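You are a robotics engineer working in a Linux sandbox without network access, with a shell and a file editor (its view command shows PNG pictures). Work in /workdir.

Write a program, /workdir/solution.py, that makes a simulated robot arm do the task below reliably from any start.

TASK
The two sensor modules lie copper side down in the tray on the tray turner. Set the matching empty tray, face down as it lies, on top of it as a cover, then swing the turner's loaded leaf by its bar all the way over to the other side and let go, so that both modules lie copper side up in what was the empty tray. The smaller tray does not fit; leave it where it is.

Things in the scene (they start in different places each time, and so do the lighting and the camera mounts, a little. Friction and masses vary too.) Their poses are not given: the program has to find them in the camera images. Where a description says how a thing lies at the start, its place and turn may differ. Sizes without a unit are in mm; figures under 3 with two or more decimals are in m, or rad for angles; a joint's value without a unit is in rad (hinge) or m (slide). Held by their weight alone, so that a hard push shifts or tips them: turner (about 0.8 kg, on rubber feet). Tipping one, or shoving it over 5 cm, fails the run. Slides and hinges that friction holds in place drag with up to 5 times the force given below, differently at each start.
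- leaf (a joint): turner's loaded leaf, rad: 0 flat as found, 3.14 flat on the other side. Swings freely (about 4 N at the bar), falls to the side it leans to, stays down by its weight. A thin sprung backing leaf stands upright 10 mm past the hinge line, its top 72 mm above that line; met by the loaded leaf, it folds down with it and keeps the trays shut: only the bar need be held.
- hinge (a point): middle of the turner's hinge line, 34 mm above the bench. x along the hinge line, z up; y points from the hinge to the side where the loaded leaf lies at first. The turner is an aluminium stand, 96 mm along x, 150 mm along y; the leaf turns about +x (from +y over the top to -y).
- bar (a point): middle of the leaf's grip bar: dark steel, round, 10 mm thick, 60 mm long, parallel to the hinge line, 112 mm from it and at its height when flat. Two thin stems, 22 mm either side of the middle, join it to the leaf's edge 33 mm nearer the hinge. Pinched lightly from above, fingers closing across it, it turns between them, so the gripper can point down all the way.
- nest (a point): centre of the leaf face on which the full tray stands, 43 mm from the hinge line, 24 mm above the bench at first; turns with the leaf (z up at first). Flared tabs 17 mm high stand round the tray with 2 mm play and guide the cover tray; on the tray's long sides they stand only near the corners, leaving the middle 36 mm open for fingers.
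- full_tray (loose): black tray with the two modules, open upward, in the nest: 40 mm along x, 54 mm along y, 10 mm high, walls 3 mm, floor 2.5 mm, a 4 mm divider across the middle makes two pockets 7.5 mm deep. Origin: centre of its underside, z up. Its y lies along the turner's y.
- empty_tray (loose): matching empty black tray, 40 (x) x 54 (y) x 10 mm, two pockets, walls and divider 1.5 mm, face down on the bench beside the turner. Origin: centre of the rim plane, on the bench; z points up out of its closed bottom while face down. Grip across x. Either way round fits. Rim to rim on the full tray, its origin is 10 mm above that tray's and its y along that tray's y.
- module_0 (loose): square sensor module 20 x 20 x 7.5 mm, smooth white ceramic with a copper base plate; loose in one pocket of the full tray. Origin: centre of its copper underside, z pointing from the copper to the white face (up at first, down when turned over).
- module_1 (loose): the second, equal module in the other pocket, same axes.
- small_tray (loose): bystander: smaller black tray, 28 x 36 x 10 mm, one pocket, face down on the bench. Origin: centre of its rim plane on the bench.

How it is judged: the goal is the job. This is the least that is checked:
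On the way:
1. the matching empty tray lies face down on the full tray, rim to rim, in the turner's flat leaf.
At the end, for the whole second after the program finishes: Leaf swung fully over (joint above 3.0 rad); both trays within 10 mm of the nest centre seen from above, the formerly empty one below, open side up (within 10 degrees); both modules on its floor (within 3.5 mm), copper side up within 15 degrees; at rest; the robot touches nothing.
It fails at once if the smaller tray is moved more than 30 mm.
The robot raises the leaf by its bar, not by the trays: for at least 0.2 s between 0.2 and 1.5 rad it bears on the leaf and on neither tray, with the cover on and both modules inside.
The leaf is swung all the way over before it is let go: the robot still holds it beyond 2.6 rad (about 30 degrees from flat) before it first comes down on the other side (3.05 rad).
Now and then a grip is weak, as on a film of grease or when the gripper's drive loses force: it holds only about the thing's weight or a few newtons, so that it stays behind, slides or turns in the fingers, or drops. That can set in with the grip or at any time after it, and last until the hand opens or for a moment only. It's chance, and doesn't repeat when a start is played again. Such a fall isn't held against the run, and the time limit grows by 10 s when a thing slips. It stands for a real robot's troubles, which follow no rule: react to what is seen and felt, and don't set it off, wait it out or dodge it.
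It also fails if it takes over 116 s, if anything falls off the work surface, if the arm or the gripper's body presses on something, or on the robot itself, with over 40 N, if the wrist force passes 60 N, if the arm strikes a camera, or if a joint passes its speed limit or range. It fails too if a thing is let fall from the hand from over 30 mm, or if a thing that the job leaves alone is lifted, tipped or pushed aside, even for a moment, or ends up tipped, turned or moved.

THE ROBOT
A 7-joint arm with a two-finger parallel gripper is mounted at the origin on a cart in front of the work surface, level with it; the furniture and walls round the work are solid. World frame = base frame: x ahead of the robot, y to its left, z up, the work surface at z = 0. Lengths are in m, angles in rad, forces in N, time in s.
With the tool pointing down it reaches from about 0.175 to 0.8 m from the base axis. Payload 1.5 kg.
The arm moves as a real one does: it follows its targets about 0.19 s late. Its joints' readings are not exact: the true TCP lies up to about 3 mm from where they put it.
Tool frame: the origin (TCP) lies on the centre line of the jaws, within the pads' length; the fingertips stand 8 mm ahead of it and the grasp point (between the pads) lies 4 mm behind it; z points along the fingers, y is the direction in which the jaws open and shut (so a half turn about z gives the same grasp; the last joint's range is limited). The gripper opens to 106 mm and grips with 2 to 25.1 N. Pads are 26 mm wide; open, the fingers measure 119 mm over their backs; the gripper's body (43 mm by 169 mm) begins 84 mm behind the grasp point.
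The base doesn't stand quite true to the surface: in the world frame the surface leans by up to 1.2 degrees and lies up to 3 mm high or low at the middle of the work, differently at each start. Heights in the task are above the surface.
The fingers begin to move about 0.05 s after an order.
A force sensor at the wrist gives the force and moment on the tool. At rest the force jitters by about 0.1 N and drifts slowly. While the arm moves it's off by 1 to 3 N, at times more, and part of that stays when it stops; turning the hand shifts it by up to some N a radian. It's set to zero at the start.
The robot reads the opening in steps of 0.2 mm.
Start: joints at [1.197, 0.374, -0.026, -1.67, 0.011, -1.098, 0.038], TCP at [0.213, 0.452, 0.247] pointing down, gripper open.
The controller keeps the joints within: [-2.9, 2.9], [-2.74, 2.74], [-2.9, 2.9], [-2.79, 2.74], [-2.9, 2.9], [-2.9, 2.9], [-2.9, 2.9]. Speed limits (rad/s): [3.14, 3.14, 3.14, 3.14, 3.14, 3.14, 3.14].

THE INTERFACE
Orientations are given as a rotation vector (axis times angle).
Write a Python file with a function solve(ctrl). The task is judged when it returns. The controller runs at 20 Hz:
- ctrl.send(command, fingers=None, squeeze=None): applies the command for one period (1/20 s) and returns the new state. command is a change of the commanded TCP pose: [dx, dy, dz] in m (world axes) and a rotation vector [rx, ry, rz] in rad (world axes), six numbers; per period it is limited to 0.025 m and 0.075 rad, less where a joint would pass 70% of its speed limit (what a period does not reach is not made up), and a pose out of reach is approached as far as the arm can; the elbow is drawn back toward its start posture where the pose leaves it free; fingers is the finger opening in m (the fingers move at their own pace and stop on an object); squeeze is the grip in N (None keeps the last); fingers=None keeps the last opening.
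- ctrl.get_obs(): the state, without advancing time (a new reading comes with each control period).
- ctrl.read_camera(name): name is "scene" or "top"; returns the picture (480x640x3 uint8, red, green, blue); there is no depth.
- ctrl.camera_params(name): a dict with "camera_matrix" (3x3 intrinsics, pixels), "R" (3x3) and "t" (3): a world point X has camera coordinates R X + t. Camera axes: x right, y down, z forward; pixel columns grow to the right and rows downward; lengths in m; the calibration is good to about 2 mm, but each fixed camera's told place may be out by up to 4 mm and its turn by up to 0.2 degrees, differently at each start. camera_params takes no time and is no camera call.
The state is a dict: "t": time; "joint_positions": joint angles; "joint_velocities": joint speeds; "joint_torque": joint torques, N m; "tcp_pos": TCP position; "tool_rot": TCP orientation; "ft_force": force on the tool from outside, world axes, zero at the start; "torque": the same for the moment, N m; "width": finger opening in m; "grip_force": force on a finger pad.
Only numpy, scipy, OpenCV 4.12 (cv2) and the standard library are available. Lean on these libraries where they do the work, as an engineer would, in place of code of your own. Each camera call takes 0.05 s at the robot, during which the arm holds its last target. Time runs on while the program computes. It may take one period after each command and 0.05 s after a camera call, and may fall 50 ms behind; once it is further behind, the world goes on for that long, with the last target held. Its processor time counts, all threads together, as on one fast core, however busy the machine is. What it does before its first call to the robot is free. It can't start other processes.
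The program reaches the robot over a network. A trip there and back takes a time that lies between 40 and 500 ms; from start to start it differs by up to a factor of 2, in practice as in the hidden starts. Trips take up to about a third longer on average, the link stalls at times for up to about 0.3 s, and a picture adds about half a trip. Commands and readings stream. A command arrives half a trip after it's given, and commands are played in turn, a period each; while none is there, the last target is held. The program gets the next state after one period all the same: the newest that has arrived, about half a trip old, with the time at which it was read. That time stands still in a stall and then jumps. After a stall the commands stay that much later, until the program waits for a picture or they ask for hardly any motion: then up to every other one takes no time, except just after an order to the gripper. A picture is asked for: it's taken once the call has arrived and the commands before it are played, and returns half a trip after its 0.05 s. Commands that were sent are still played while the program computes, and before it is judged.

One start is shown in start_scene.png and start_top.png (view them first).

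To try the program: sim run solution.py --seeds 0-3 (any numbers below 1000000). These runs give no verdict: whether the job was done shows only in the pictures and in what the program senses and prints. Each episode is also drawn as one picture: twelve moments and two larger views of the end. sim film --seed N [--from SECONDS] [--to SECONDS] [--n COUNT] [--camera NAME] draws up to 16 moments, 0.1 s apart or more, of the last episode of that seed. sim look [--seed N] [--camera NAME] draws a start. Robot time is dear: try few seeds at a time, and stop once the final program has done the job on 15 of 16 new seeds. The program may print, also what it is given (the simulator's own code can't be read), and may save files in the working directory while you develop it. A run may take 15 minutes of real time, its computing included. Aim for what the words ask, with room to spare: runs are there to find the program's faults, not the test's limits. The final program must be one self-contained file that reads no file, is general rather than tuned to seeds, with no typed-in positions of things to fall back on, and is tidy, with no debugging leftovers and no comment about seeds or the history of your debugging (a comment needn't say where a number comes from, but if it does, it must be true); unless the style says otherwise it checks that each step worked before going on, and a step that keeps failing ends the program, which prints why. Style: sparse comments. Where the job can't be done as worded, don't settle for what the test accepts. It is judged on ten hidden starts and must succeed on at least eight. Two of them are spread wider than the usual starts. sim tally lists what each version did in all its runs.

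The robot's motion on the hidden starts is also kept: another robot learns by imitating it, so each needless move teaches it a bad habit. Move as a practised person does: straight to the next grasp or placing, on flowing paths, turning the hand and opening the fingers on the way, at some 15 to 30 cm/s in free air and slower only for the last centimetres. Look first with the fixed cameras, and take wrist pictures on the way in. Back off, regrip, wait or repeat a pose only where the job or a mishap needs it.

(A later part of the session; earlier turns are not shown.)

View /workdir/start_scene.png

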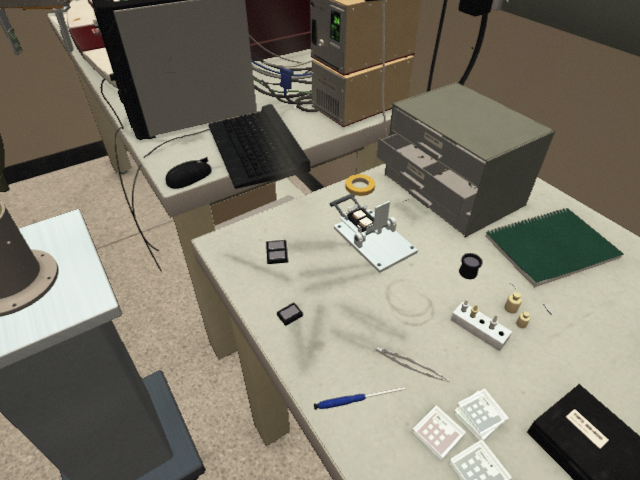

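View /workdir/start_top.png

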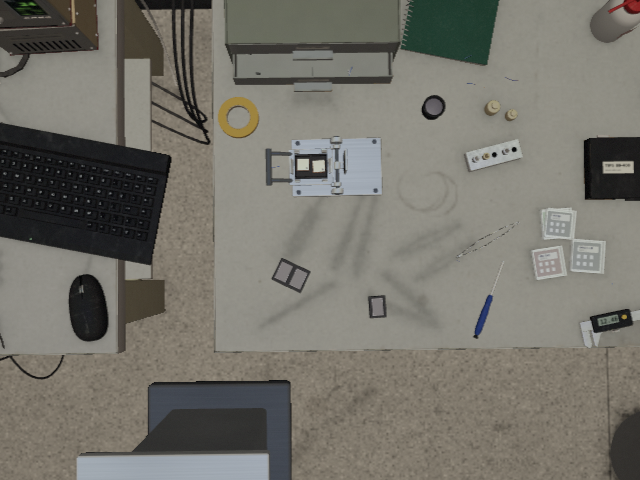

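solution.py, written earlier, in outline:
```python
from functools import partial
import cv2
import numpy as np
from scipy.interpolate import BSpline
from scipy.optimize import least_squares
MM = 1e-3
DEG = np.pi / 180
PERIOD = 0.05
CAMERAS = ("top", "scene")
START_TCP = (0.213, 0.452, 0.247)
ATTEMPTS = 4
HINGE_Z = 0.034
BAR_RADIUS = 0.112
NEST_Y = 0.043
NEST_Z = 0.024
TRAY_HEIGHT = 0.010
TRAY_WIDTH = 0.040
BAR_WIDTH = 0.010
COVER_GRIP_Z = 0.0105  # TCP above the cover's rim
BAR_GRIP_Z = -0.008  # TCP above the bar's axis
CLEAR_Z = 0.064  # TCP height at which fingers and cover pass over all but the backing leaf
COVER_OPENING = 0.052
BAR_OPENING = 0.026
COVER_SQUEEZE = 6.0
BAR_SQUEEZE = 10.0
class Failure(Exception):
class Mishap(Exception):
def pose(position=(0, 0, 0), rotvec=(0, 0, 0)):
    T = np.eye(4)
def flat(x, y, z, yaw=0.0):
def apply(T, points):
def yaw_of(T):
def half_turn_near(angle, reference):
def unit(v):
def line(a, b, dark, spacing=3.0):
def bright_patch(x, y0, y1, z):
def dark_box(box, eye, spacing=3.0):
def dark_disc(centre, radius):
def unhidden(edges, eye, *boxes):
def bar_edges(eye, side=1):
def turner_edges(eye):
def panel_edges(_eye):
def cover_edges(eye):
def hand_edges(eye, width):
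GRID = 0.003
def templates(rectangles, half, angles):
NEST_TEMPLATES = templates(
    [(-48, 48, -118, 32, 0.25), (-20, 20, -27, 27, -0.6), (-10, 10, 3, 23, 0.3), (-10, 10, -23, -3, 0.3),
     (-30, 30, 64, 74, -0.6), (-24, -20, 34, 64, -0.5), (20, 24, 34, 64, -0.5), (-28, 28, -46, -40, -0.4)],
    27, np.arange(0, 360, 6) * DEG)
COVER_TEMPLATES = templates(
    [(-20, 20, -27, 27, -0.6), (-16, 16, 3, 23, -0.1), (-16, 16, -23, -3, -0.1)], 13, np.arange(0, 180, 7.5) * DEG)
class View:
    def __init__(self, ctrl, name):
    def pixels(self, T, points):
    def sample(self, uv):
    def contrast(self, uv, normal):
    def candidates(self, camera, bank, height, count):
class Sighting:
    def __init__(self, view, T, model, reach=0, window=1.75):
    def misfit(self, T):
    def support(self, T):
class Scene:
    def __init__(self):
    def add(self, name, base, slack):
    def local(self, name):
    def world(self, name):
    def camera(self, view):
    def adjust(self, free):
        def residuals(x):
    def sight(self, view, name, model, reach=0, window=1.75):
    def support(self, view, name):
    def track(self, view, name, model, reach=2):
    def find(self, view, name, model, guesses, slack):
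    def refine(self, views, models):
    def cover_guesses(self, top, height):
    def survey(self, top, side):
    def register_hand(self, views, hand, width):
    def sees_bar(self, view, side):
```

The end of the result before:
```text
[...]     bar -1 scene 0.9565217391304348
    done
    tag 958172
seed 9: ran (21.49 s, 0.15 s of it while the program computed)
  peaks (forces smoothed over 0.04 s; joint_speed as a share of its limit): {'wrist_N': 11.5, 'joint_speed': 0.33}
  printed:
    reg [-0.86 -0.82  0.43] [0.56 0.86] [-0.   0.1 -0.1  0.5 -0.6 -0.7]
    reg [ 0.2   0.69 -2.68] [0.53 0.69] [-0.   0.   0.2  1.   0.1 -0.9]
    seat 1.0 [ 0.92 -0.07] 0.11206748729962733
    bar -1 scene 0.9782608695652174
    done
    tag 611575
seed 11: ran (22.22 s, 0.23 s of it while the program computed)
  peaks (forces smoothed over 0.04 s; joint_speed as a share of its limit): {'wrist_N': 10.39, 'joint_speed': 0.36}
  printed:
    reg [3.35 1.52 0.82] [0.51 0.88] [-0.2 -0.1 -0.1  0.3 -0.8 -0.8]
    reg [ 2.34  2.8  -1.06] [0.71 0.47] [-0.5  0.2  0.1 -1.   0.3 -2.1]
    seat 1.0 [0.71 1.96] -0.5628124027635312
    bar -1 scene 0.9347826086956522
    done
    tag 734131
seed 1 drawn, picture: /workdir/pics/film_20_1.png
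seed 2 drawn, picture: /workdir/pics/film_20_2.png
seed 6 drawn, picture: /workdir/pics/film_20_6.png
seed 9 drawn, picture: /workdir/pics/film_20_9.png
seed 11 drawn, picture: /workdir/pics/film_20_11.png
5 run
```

```bash
cd /workdir; cat > rp.py <<'E'
import pickle,sys,cv2,numpy as np
from solution import *
np.set_printoptions(precision=2,suppress=True,linewidth=200)
class C:
    def __init__(s,im,cp): s.im,s.cp=im,cp
    def camera_params(s,n): return s.cp[n]
    def read_camera(s,n): return s.im
def load(tag):
    d=pickle.load(open('data/r%s.pkl'%tag,'rb'));V=[]
    for n,im,o,k in d['pics']:
        v=View(C(im,d['cp']),n);v.im=im;v.o=o;v.k=k;V.append(v)
    return d,V
def draw(S,v,names,c,w,s):
    c=np.int32(v.pixels(S.camera(v),[c])[0]);im=cv2.copyMakeBorder(v.im,w,w,w,w,0)
    im=cv2.resize(im[c[1]:c[1]+2*w,c[0]:c[0]+2*w,::-1],None,fx=s,fy=s,interpolation=cv2.INTER_CUBIC)
    for n in names:
        if (v.name,n) not in S.seen: continue
        g=S.seen[v.name,n];T=S.camera(v)@S.world(n)
        for u,r in zip(v.pixels(T,g.points),g.misfit(T)): cv2.circle(im,tuple(np.int32((u-c+w+.5)*s)),1,(0,255,0) if abs(r)<.7 else (0,0,255),-1)
    return im
def hand(o): return pose(o['tcp_pos'],o['tool_rot'])@pose(rotvec=(np.pi,0,0))
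if __name__=='__main__':
  rows=[]
  for tag in sys.argv[1:]:
    d,V=load(tag);S=Scene();S.survey(*V[:2]);row=[]
    for k in (2,4):
        if V[k+1].name!='scene' or V[k].name!='top':continue
        o=V[k+1].o;S.register_hand(V[k:k+2],hand(o),o['width'])
        print(tag,apply(S.world('turner'),(0,.043,.034))/MM,[round(float(S.support(v,'hand')),2) for v in V[k:k+2]],S.fix['hand'])
        row+=[draw(S,v,['hand'],o['tcp_pos']+[0,0,z],w,480//(2*w)) for v,z,w in zip(V[k:k+2],(.16,.08),(80,80))]
    rows.append(np.hstack(row))
  cv2.imwrite('pics/a.png',np.vstack(rows[:4]))
E
python3 rp.py 784099 966158 611575 734131
```

View /workdir/pics/a.png

```text
784099 [ 643.4  -210.1    31.42] [0.33, 0.95] [ 0.02  0.03 -0.16  0.92 -0.8   0.19]
784099 [ 643.47 -209.59   31.36] [0.69, 0.56] [-0.08 -0.02 -0.14  0.64 -0.71  0.11]
966158 [ 579.1  -117.5    34.74] [0.49, 0.92] [-0.08  0.1  -0.28  1.14 -0.27 -1.15]
966158 [ 580.08 -116.44   34.25] [0.82, 0.38] [-0.05  0.01 -0.01  0.03 -0.4  -0.86]
611575 [ 595.58 -212.2    33.78] [0.56, 0.86] [-0.03  0.06 -0.07  0.53 -0.59 -0.68]
611575 [ 595.78 -211.51   31.1 ] [0.53, 0.69] [-0.01  0.01  0.18  0.97  0.13 -0.9 ]
734131 [ 634.93 -269.46   31.56] [0.51, 0.88] [-0.23 -0.15 -0.1   0.29 -0.77 -0.81]
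734131 [ 637.27 -266.66   30.5 ] [0.71, 0.47] [-0.48  0.23  0.08 -1.03  0.25 -2.08]
```

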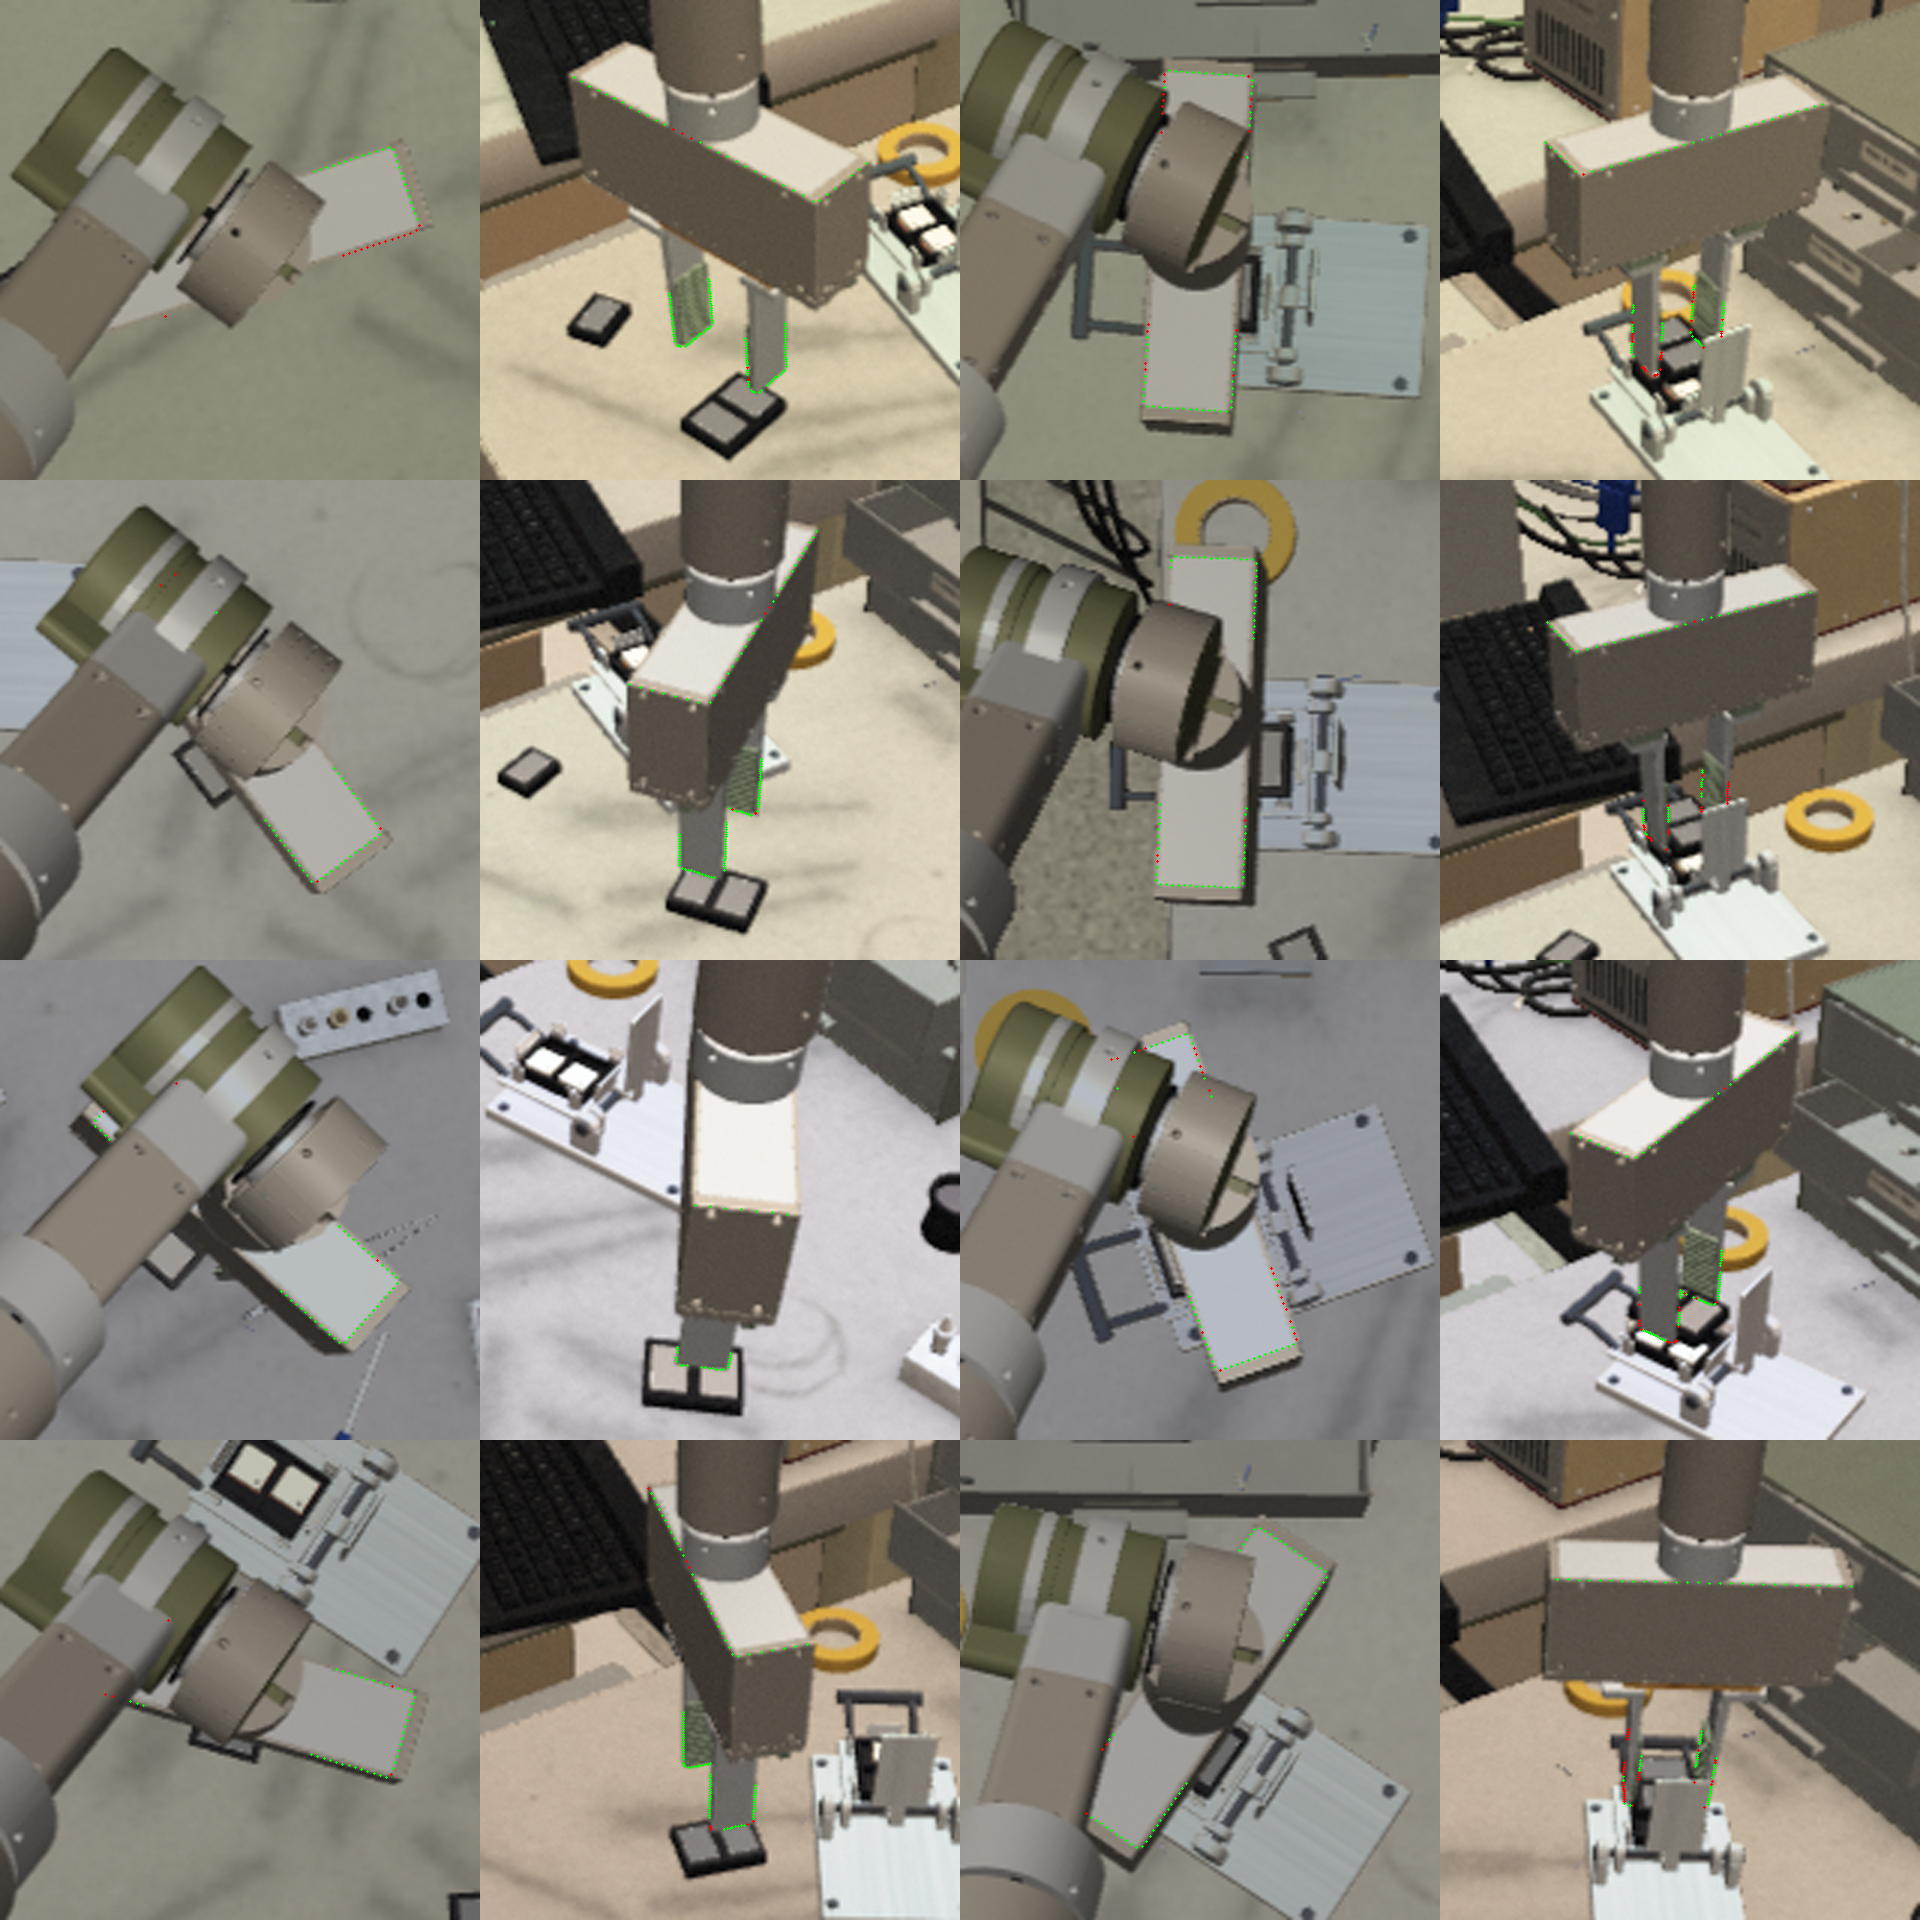

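```bash
cd /workdir; cat > t5.py <<'E'
from rp import *
rows=[]
for tag in '422210 784099 966158 958172 611575 734131'.split():
    d,V=load(tag);S=Scene();S.survey(*V[:2]);row=[]
    for k in (2,4):
        o=V[k+1].o;S.register_hand(V[k:k+2],hand(o),o['width']);v=V[k]
        T=S.camera(v)@S.world('hand');eye=np.linalg.inv(T)[:3,3]
        Y,X=np.meshgrid(np.arange(-100,100,.2),np.arange(-32,32,.2))
        uv=v.pixels(T,np.dstack([X,Y,0*X+165.5])*MM).astype(np.float32)
        im=cv2.remap(v.im[:,:,::-1],uv[...,0],uv[...,1],cv2.INTER_CUBIC)
        im=np.clip((im-60.)*1.8,0,255).astype(np.uint8)
        for y in(-84.5,-78.5,78.5,84.5):
            for x in (-21.5,-20,20,21.5): cv2.circle(im,(int((y+100)*5),int((x+32)*5)),1,(0,0,255),-1)
        cv2.putText(im,str(eye),(400,20),0,.6,(0,255,255));row.append(im)
    rows.append(np.hstack(row))
cv2.imwrite('pics/a.png',np.vstack(rows))
E
python3 t5.py; python3 - <<'E'
import pickle,numpy as np
np.set_printoptions(precision=1,suppress=True,linewidth=200)
for tag in '422210 784099 966158 958172 611575 734131'.split():
    d=pickle.load(open('/workdir/data/r%s.pkl'%tag,'rb'));a=d['pics'][5][3];b=d['pics'][6][3]
    print(tag,np.array([o['ft_force'][2] for p,f,o in d['log'][a+8:a+28]]))
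E
```

View /workdir/pics/a.png

```text
422210 [-0.3 -0.3 -0.6 -0.3  0.2 -0.  -0.2 -0.8 -0.6 -0.1 -0.7 -0.4  0.1  0.2 -0.7 -0.4 -0.2 -0.3 -0.2 -0. ]
784099 [ 0.7 -0.3  0.1  0.  -0.8  0.3  0.1 -0.1 -0.3 -0.1 -0.6 -0.5 -0.4 -0.   0.2 -0.1  0.   0.1 -0.2  0.1]
966158 [-0.6 -0.3  0.1 -0.4 -0.9 -0.4 -0.4 -0.7 -0.1  0.1  0.1 -0.2  0.2 -0.   0.2  0.1  0.1  0.3  0.3 -0.1]
958172 [-0.  -0.3 -0.3 -0.4  0.1  0.5  0.3 -0.   0.6 -0.  -0.2 -0.5 -0.2 -0.4  0.1  0.5  0.3  0.6  0.4  0.1]
611575 [-0.4 -0.4 -1.1 -0.3 -0.1 -0.2 -0.8 -0.4 -0.6 -0.7 -0.1  1.   0.6  0.5 -0.8 -0.5 -0.4 -0.3 -0.  -0.3]
734131 [ 0.1  0.5 -0.4 -0.6 -0.4 -0.5 -0.2 -0.1  0.2 -0.3  0.4  2.5  3.8  5.9  0.4  0.3  0.2  0.4  0.2  0. ]
```

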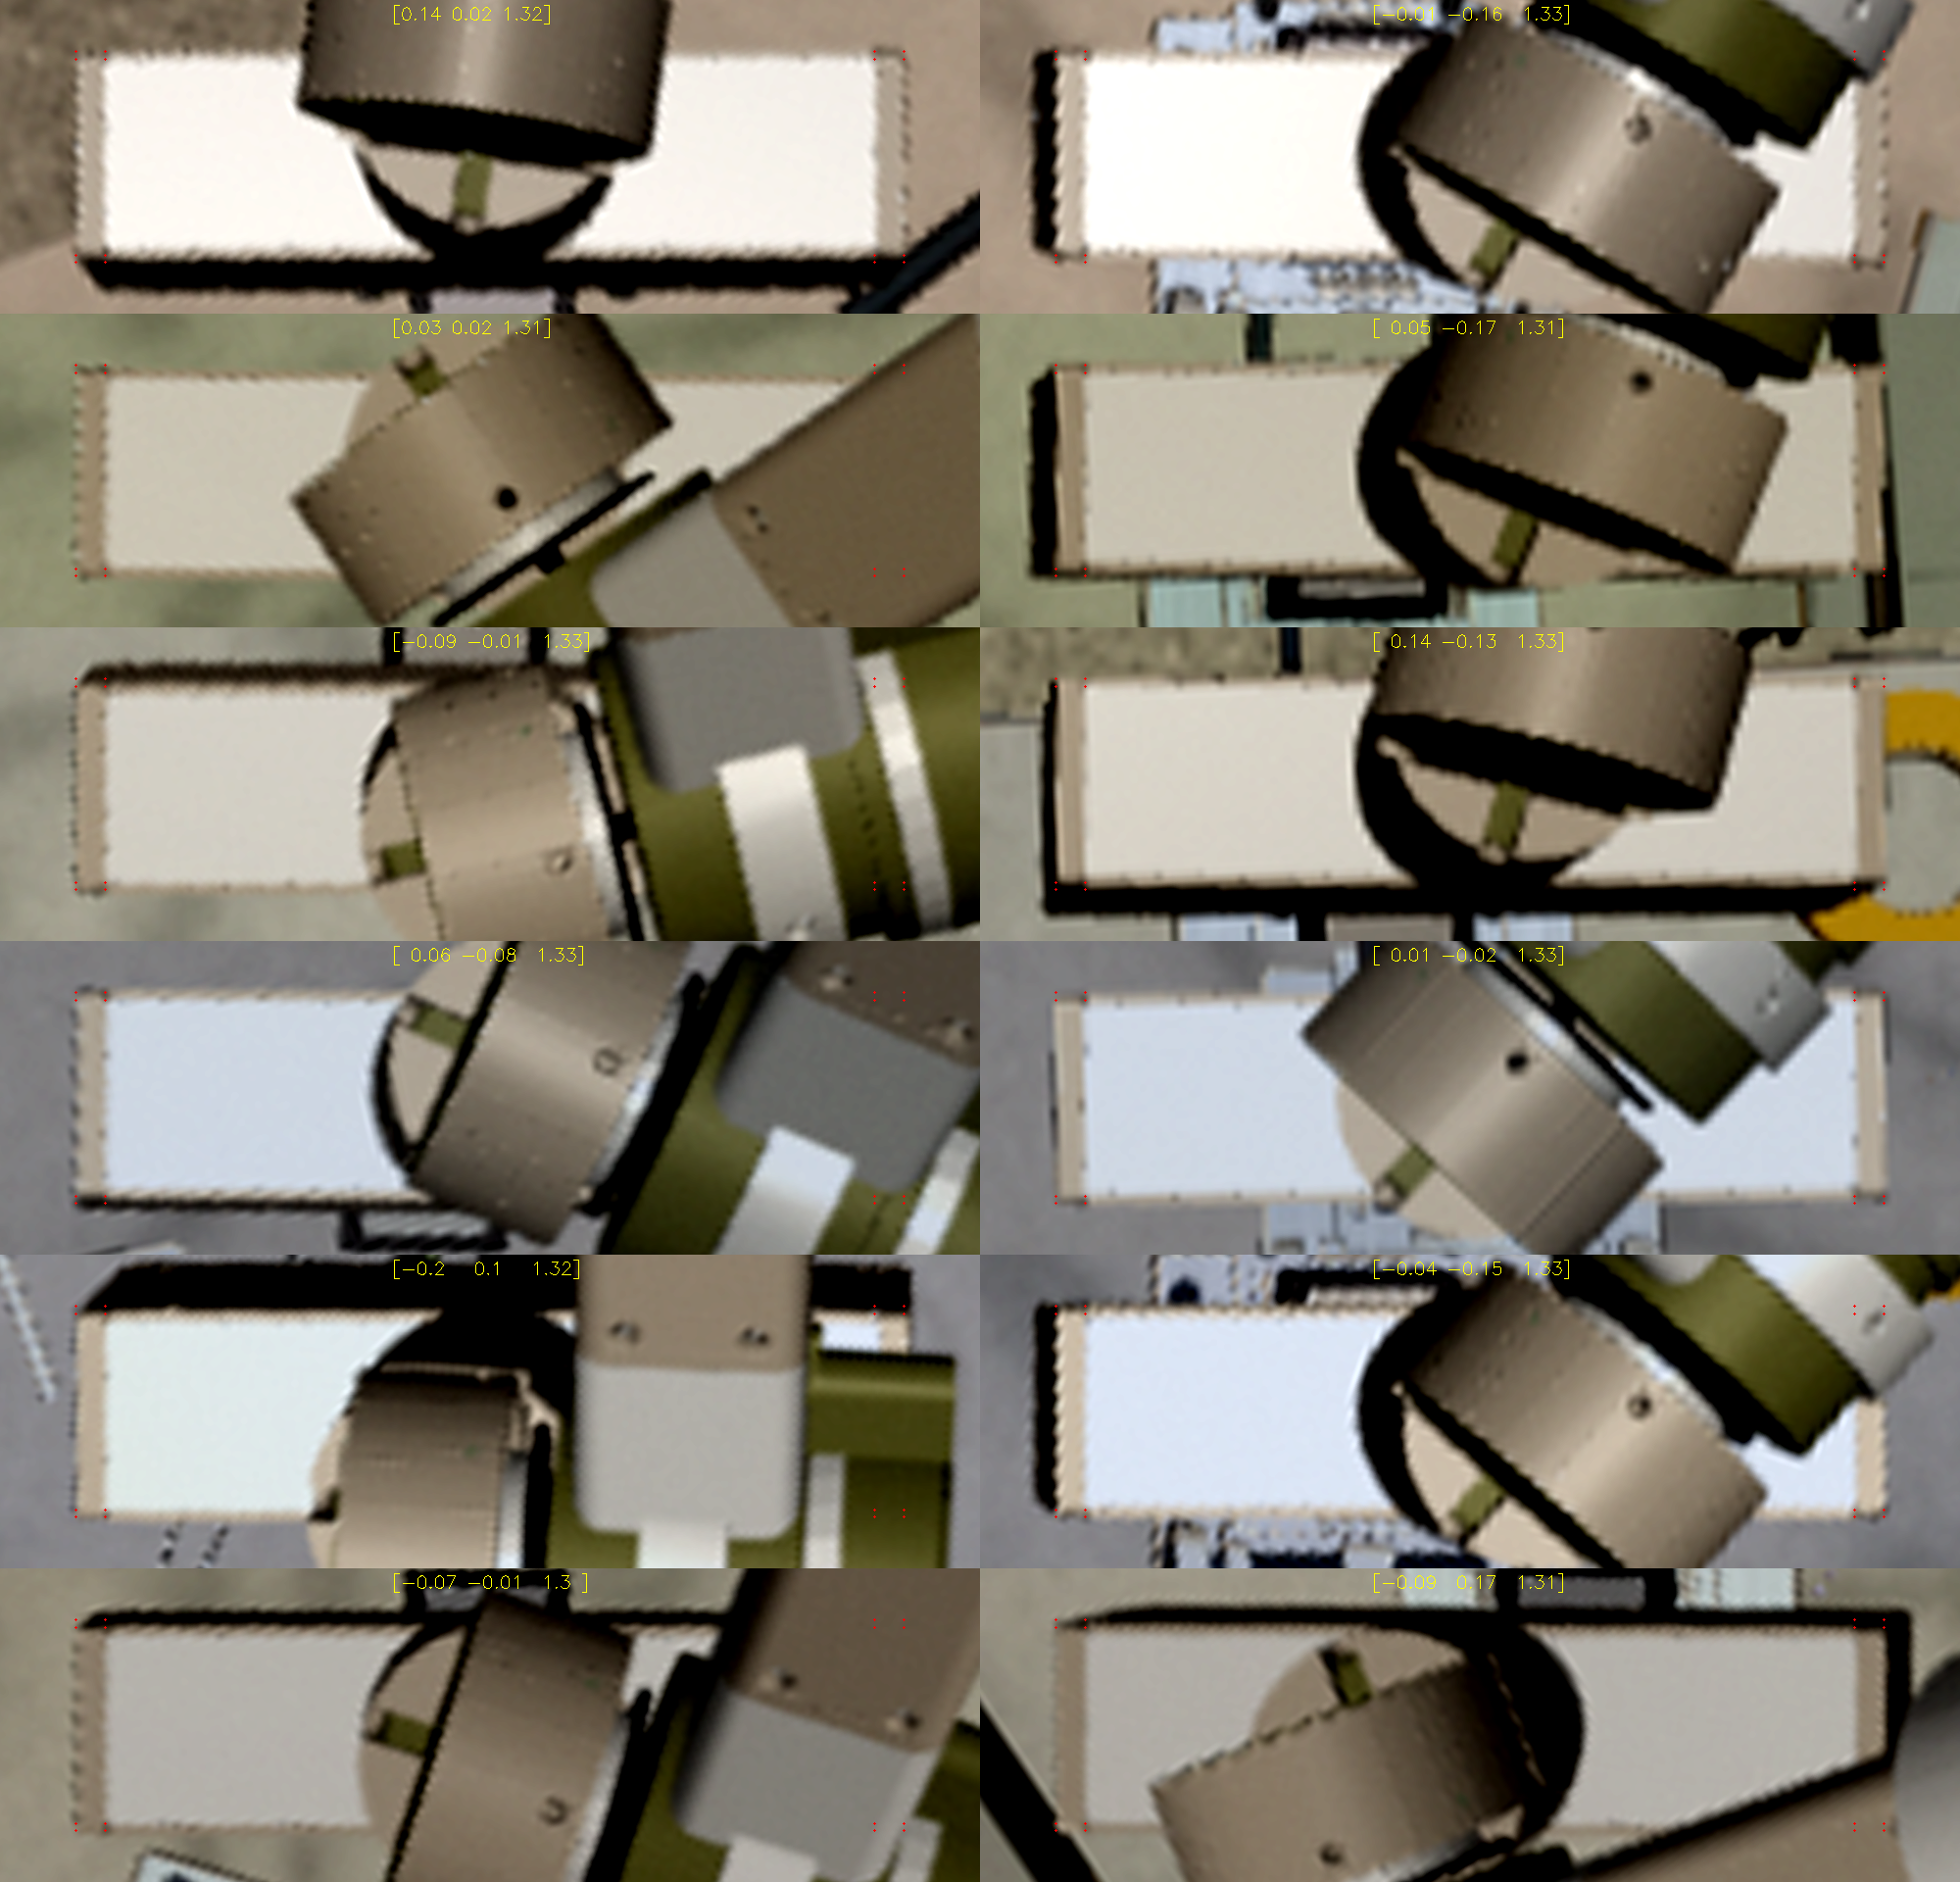

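```bash
cd /workdir; cat > t6.py <<'E'
from rp import *
import solution as so
old=so.hand_edges
for W,(xa,xb) in (((.3,.59,.11),(20.5,20.5)),((0,0,1),(20,20.7)),((-1,0,2),(19.7,20.5)),((-2,0,2.5),(19.7,20.2))):
  def he(eye,width):
    if eye[2] > 2*np.hypot(*eye[:2]):
        lid=bright_patch(xa,-78.5,78.5,165.5)
        lid[:,0]+=(xb-xa)*lid[:,6]*(lid[:,6]*eye[0]>45)
        return lid[np.abs(lid[:,1])>40]
    return old(eye,width)
  so.hand_edges=he;acc={0:[],1:[],2:[]};print(W)
  for tag in '422210 784099 966158 958172 611575 734131'.split():
    d,V=load(tag);S=Scene();S.survey(*V[:2]);out=[];sup=[]
    for k in (2,4):
        v=V[k];v.gray=v.im.astype(np.float32)@np.float32(W)
        o=V[k+1].o;S.register_hand(V[k:k+2],hand(o),o['width']);T=S.camera(v)@S.world('hand');eye=np.linalg.inv(T)[:3,3]
        g=S.seen['top','hand'];r=g.misfit(T);P=g.points
        for p,q in zip(P,r):
            if abs(q)<1: acc[2 if abs(p[1])>.078 else int(np.sign(p[0])*eye[0]>.045)].append(q)
        out.append(apply(S.world('turner'),(0,.043,.034))/MM);sup.append(S.support(v,'hand'))
    print(tag,out[0],out[1]-out[0],np.array(sup))
  print({k:(len(a),round(float(np.mean(a)),2),round(float(np.std(a)),2)) for k,a in acc.items()})
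E
python3 t6.py
```

```text
(0.3, 0.59, 0.11)
422210 [ 612.95 -226.78   33.25] [ 0.7  -0.26  0.63] [0.96 0.57]
784099 [ 643.39 -210.12   31.44] [ 0.07  0.5  -0.05] [0.33 0.7 ]
966158 [ 579.11 -117.48   34.72] [ 0.95  1.02 -0.49] [0.5  0.82]
958172 [ 460.39 -264.     36.82] [0.6  1.1  1.78] [0.56 0.71]
611575 [ 595.6  -212.21   33.78] [ 0.25  0.73 -2.57] [0.56 0.56]
734131 [ 634.94 -269.45   31.55] [ 2.35  2.78 -1.06] [0.53 0.69]
{0: (222, -0.12, 0.43), 1: (161, -0.03, 0.28), 2: (262, -0.0, 0.28)}
(0, 0, 1)
422210 [ 612.74 -227.11   33.46] [0.91 0.06 0.4 ] [0.96 0.68]
784099 [ 642.8  -210.64   31.83] [ 0.51  0.78 -0.23] [0.56 0.65]
966158 [ 579.15 -117.4    34.65] [ 0.77  0.71 -0.23] [0.53 0.83]
958172 [ 460.36 -264.02   36.89] [0.55 0.93 1.99] [0.55 0.81]
611575 [ 595.54 -212.24   33.83] [ 0.22  0.57 -2.54] [0.56 0.67]
734131 [ 634.84 -269.54   31.56] [ 2.26  2.64 -0.87] [0.56 0.72]
{0: (266, -0.12, 0.38), 1: (159, -0.01, 0.32), 2: (245, 0.06, 0.24)}
(-1, 0, 2)
422210 [ 612.62 -227.25   33.62] [0.98 0.13 0.27] [0.94 0.73]
784099 [ 642.91 -210.52   31.71] [ 0.39  0.74 -0.05] [0.64 0.71]
966158 [ 579.22 -117.29   34.57] [ 0.64  0.47 -0.13] [0.51 0.83]
958172 [ 460.41 -263.97   36.89] [0.49 0.9  2.  ] [0.55 0.87]
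611575 [ 595.56 -212.26   33.79] [ 0.12  0.51 -2.62] [0.56 0.71]
734131 [ 634.82 -269.53   31.54] [ 2.22  2.59 -0.69] [0.54 0.72]
{0: (280, -0.07, 0.3), 1: (158, -0.01, 0.43), 2: (243, 0.07, 0.2)}
(-2, 0, 2.5)
422210 [ 612.45 -227.6    33.92] [ 1.14  0.46 -0.1 ] [0.99 0.71]
784099 [ 642.93 -210.46   31.66] [0.28 0.55 0.  ] [0.65 0.73]
966158 [ 579.35 -117.04   34.4 ] [ 0.43 -0.14  0.47] [0.53 0.91]
958172 [ 460.4  -263.81   36.66] [0.53 0.71 2.21] [0.55 0.87]
611575 [ 595.62 -212.08   33.69] [ 0.12  0.33 -2.57] [0.53 0.67]
734131 [ 634.7  -269.64   31.6 ] [1.65 2.02 0.08] [0.51 0.64]
{0: (275, -0.26, 0.25), 1: (163, -0.31, 0.29), 2: (241, 0.11, 0.19)}
```

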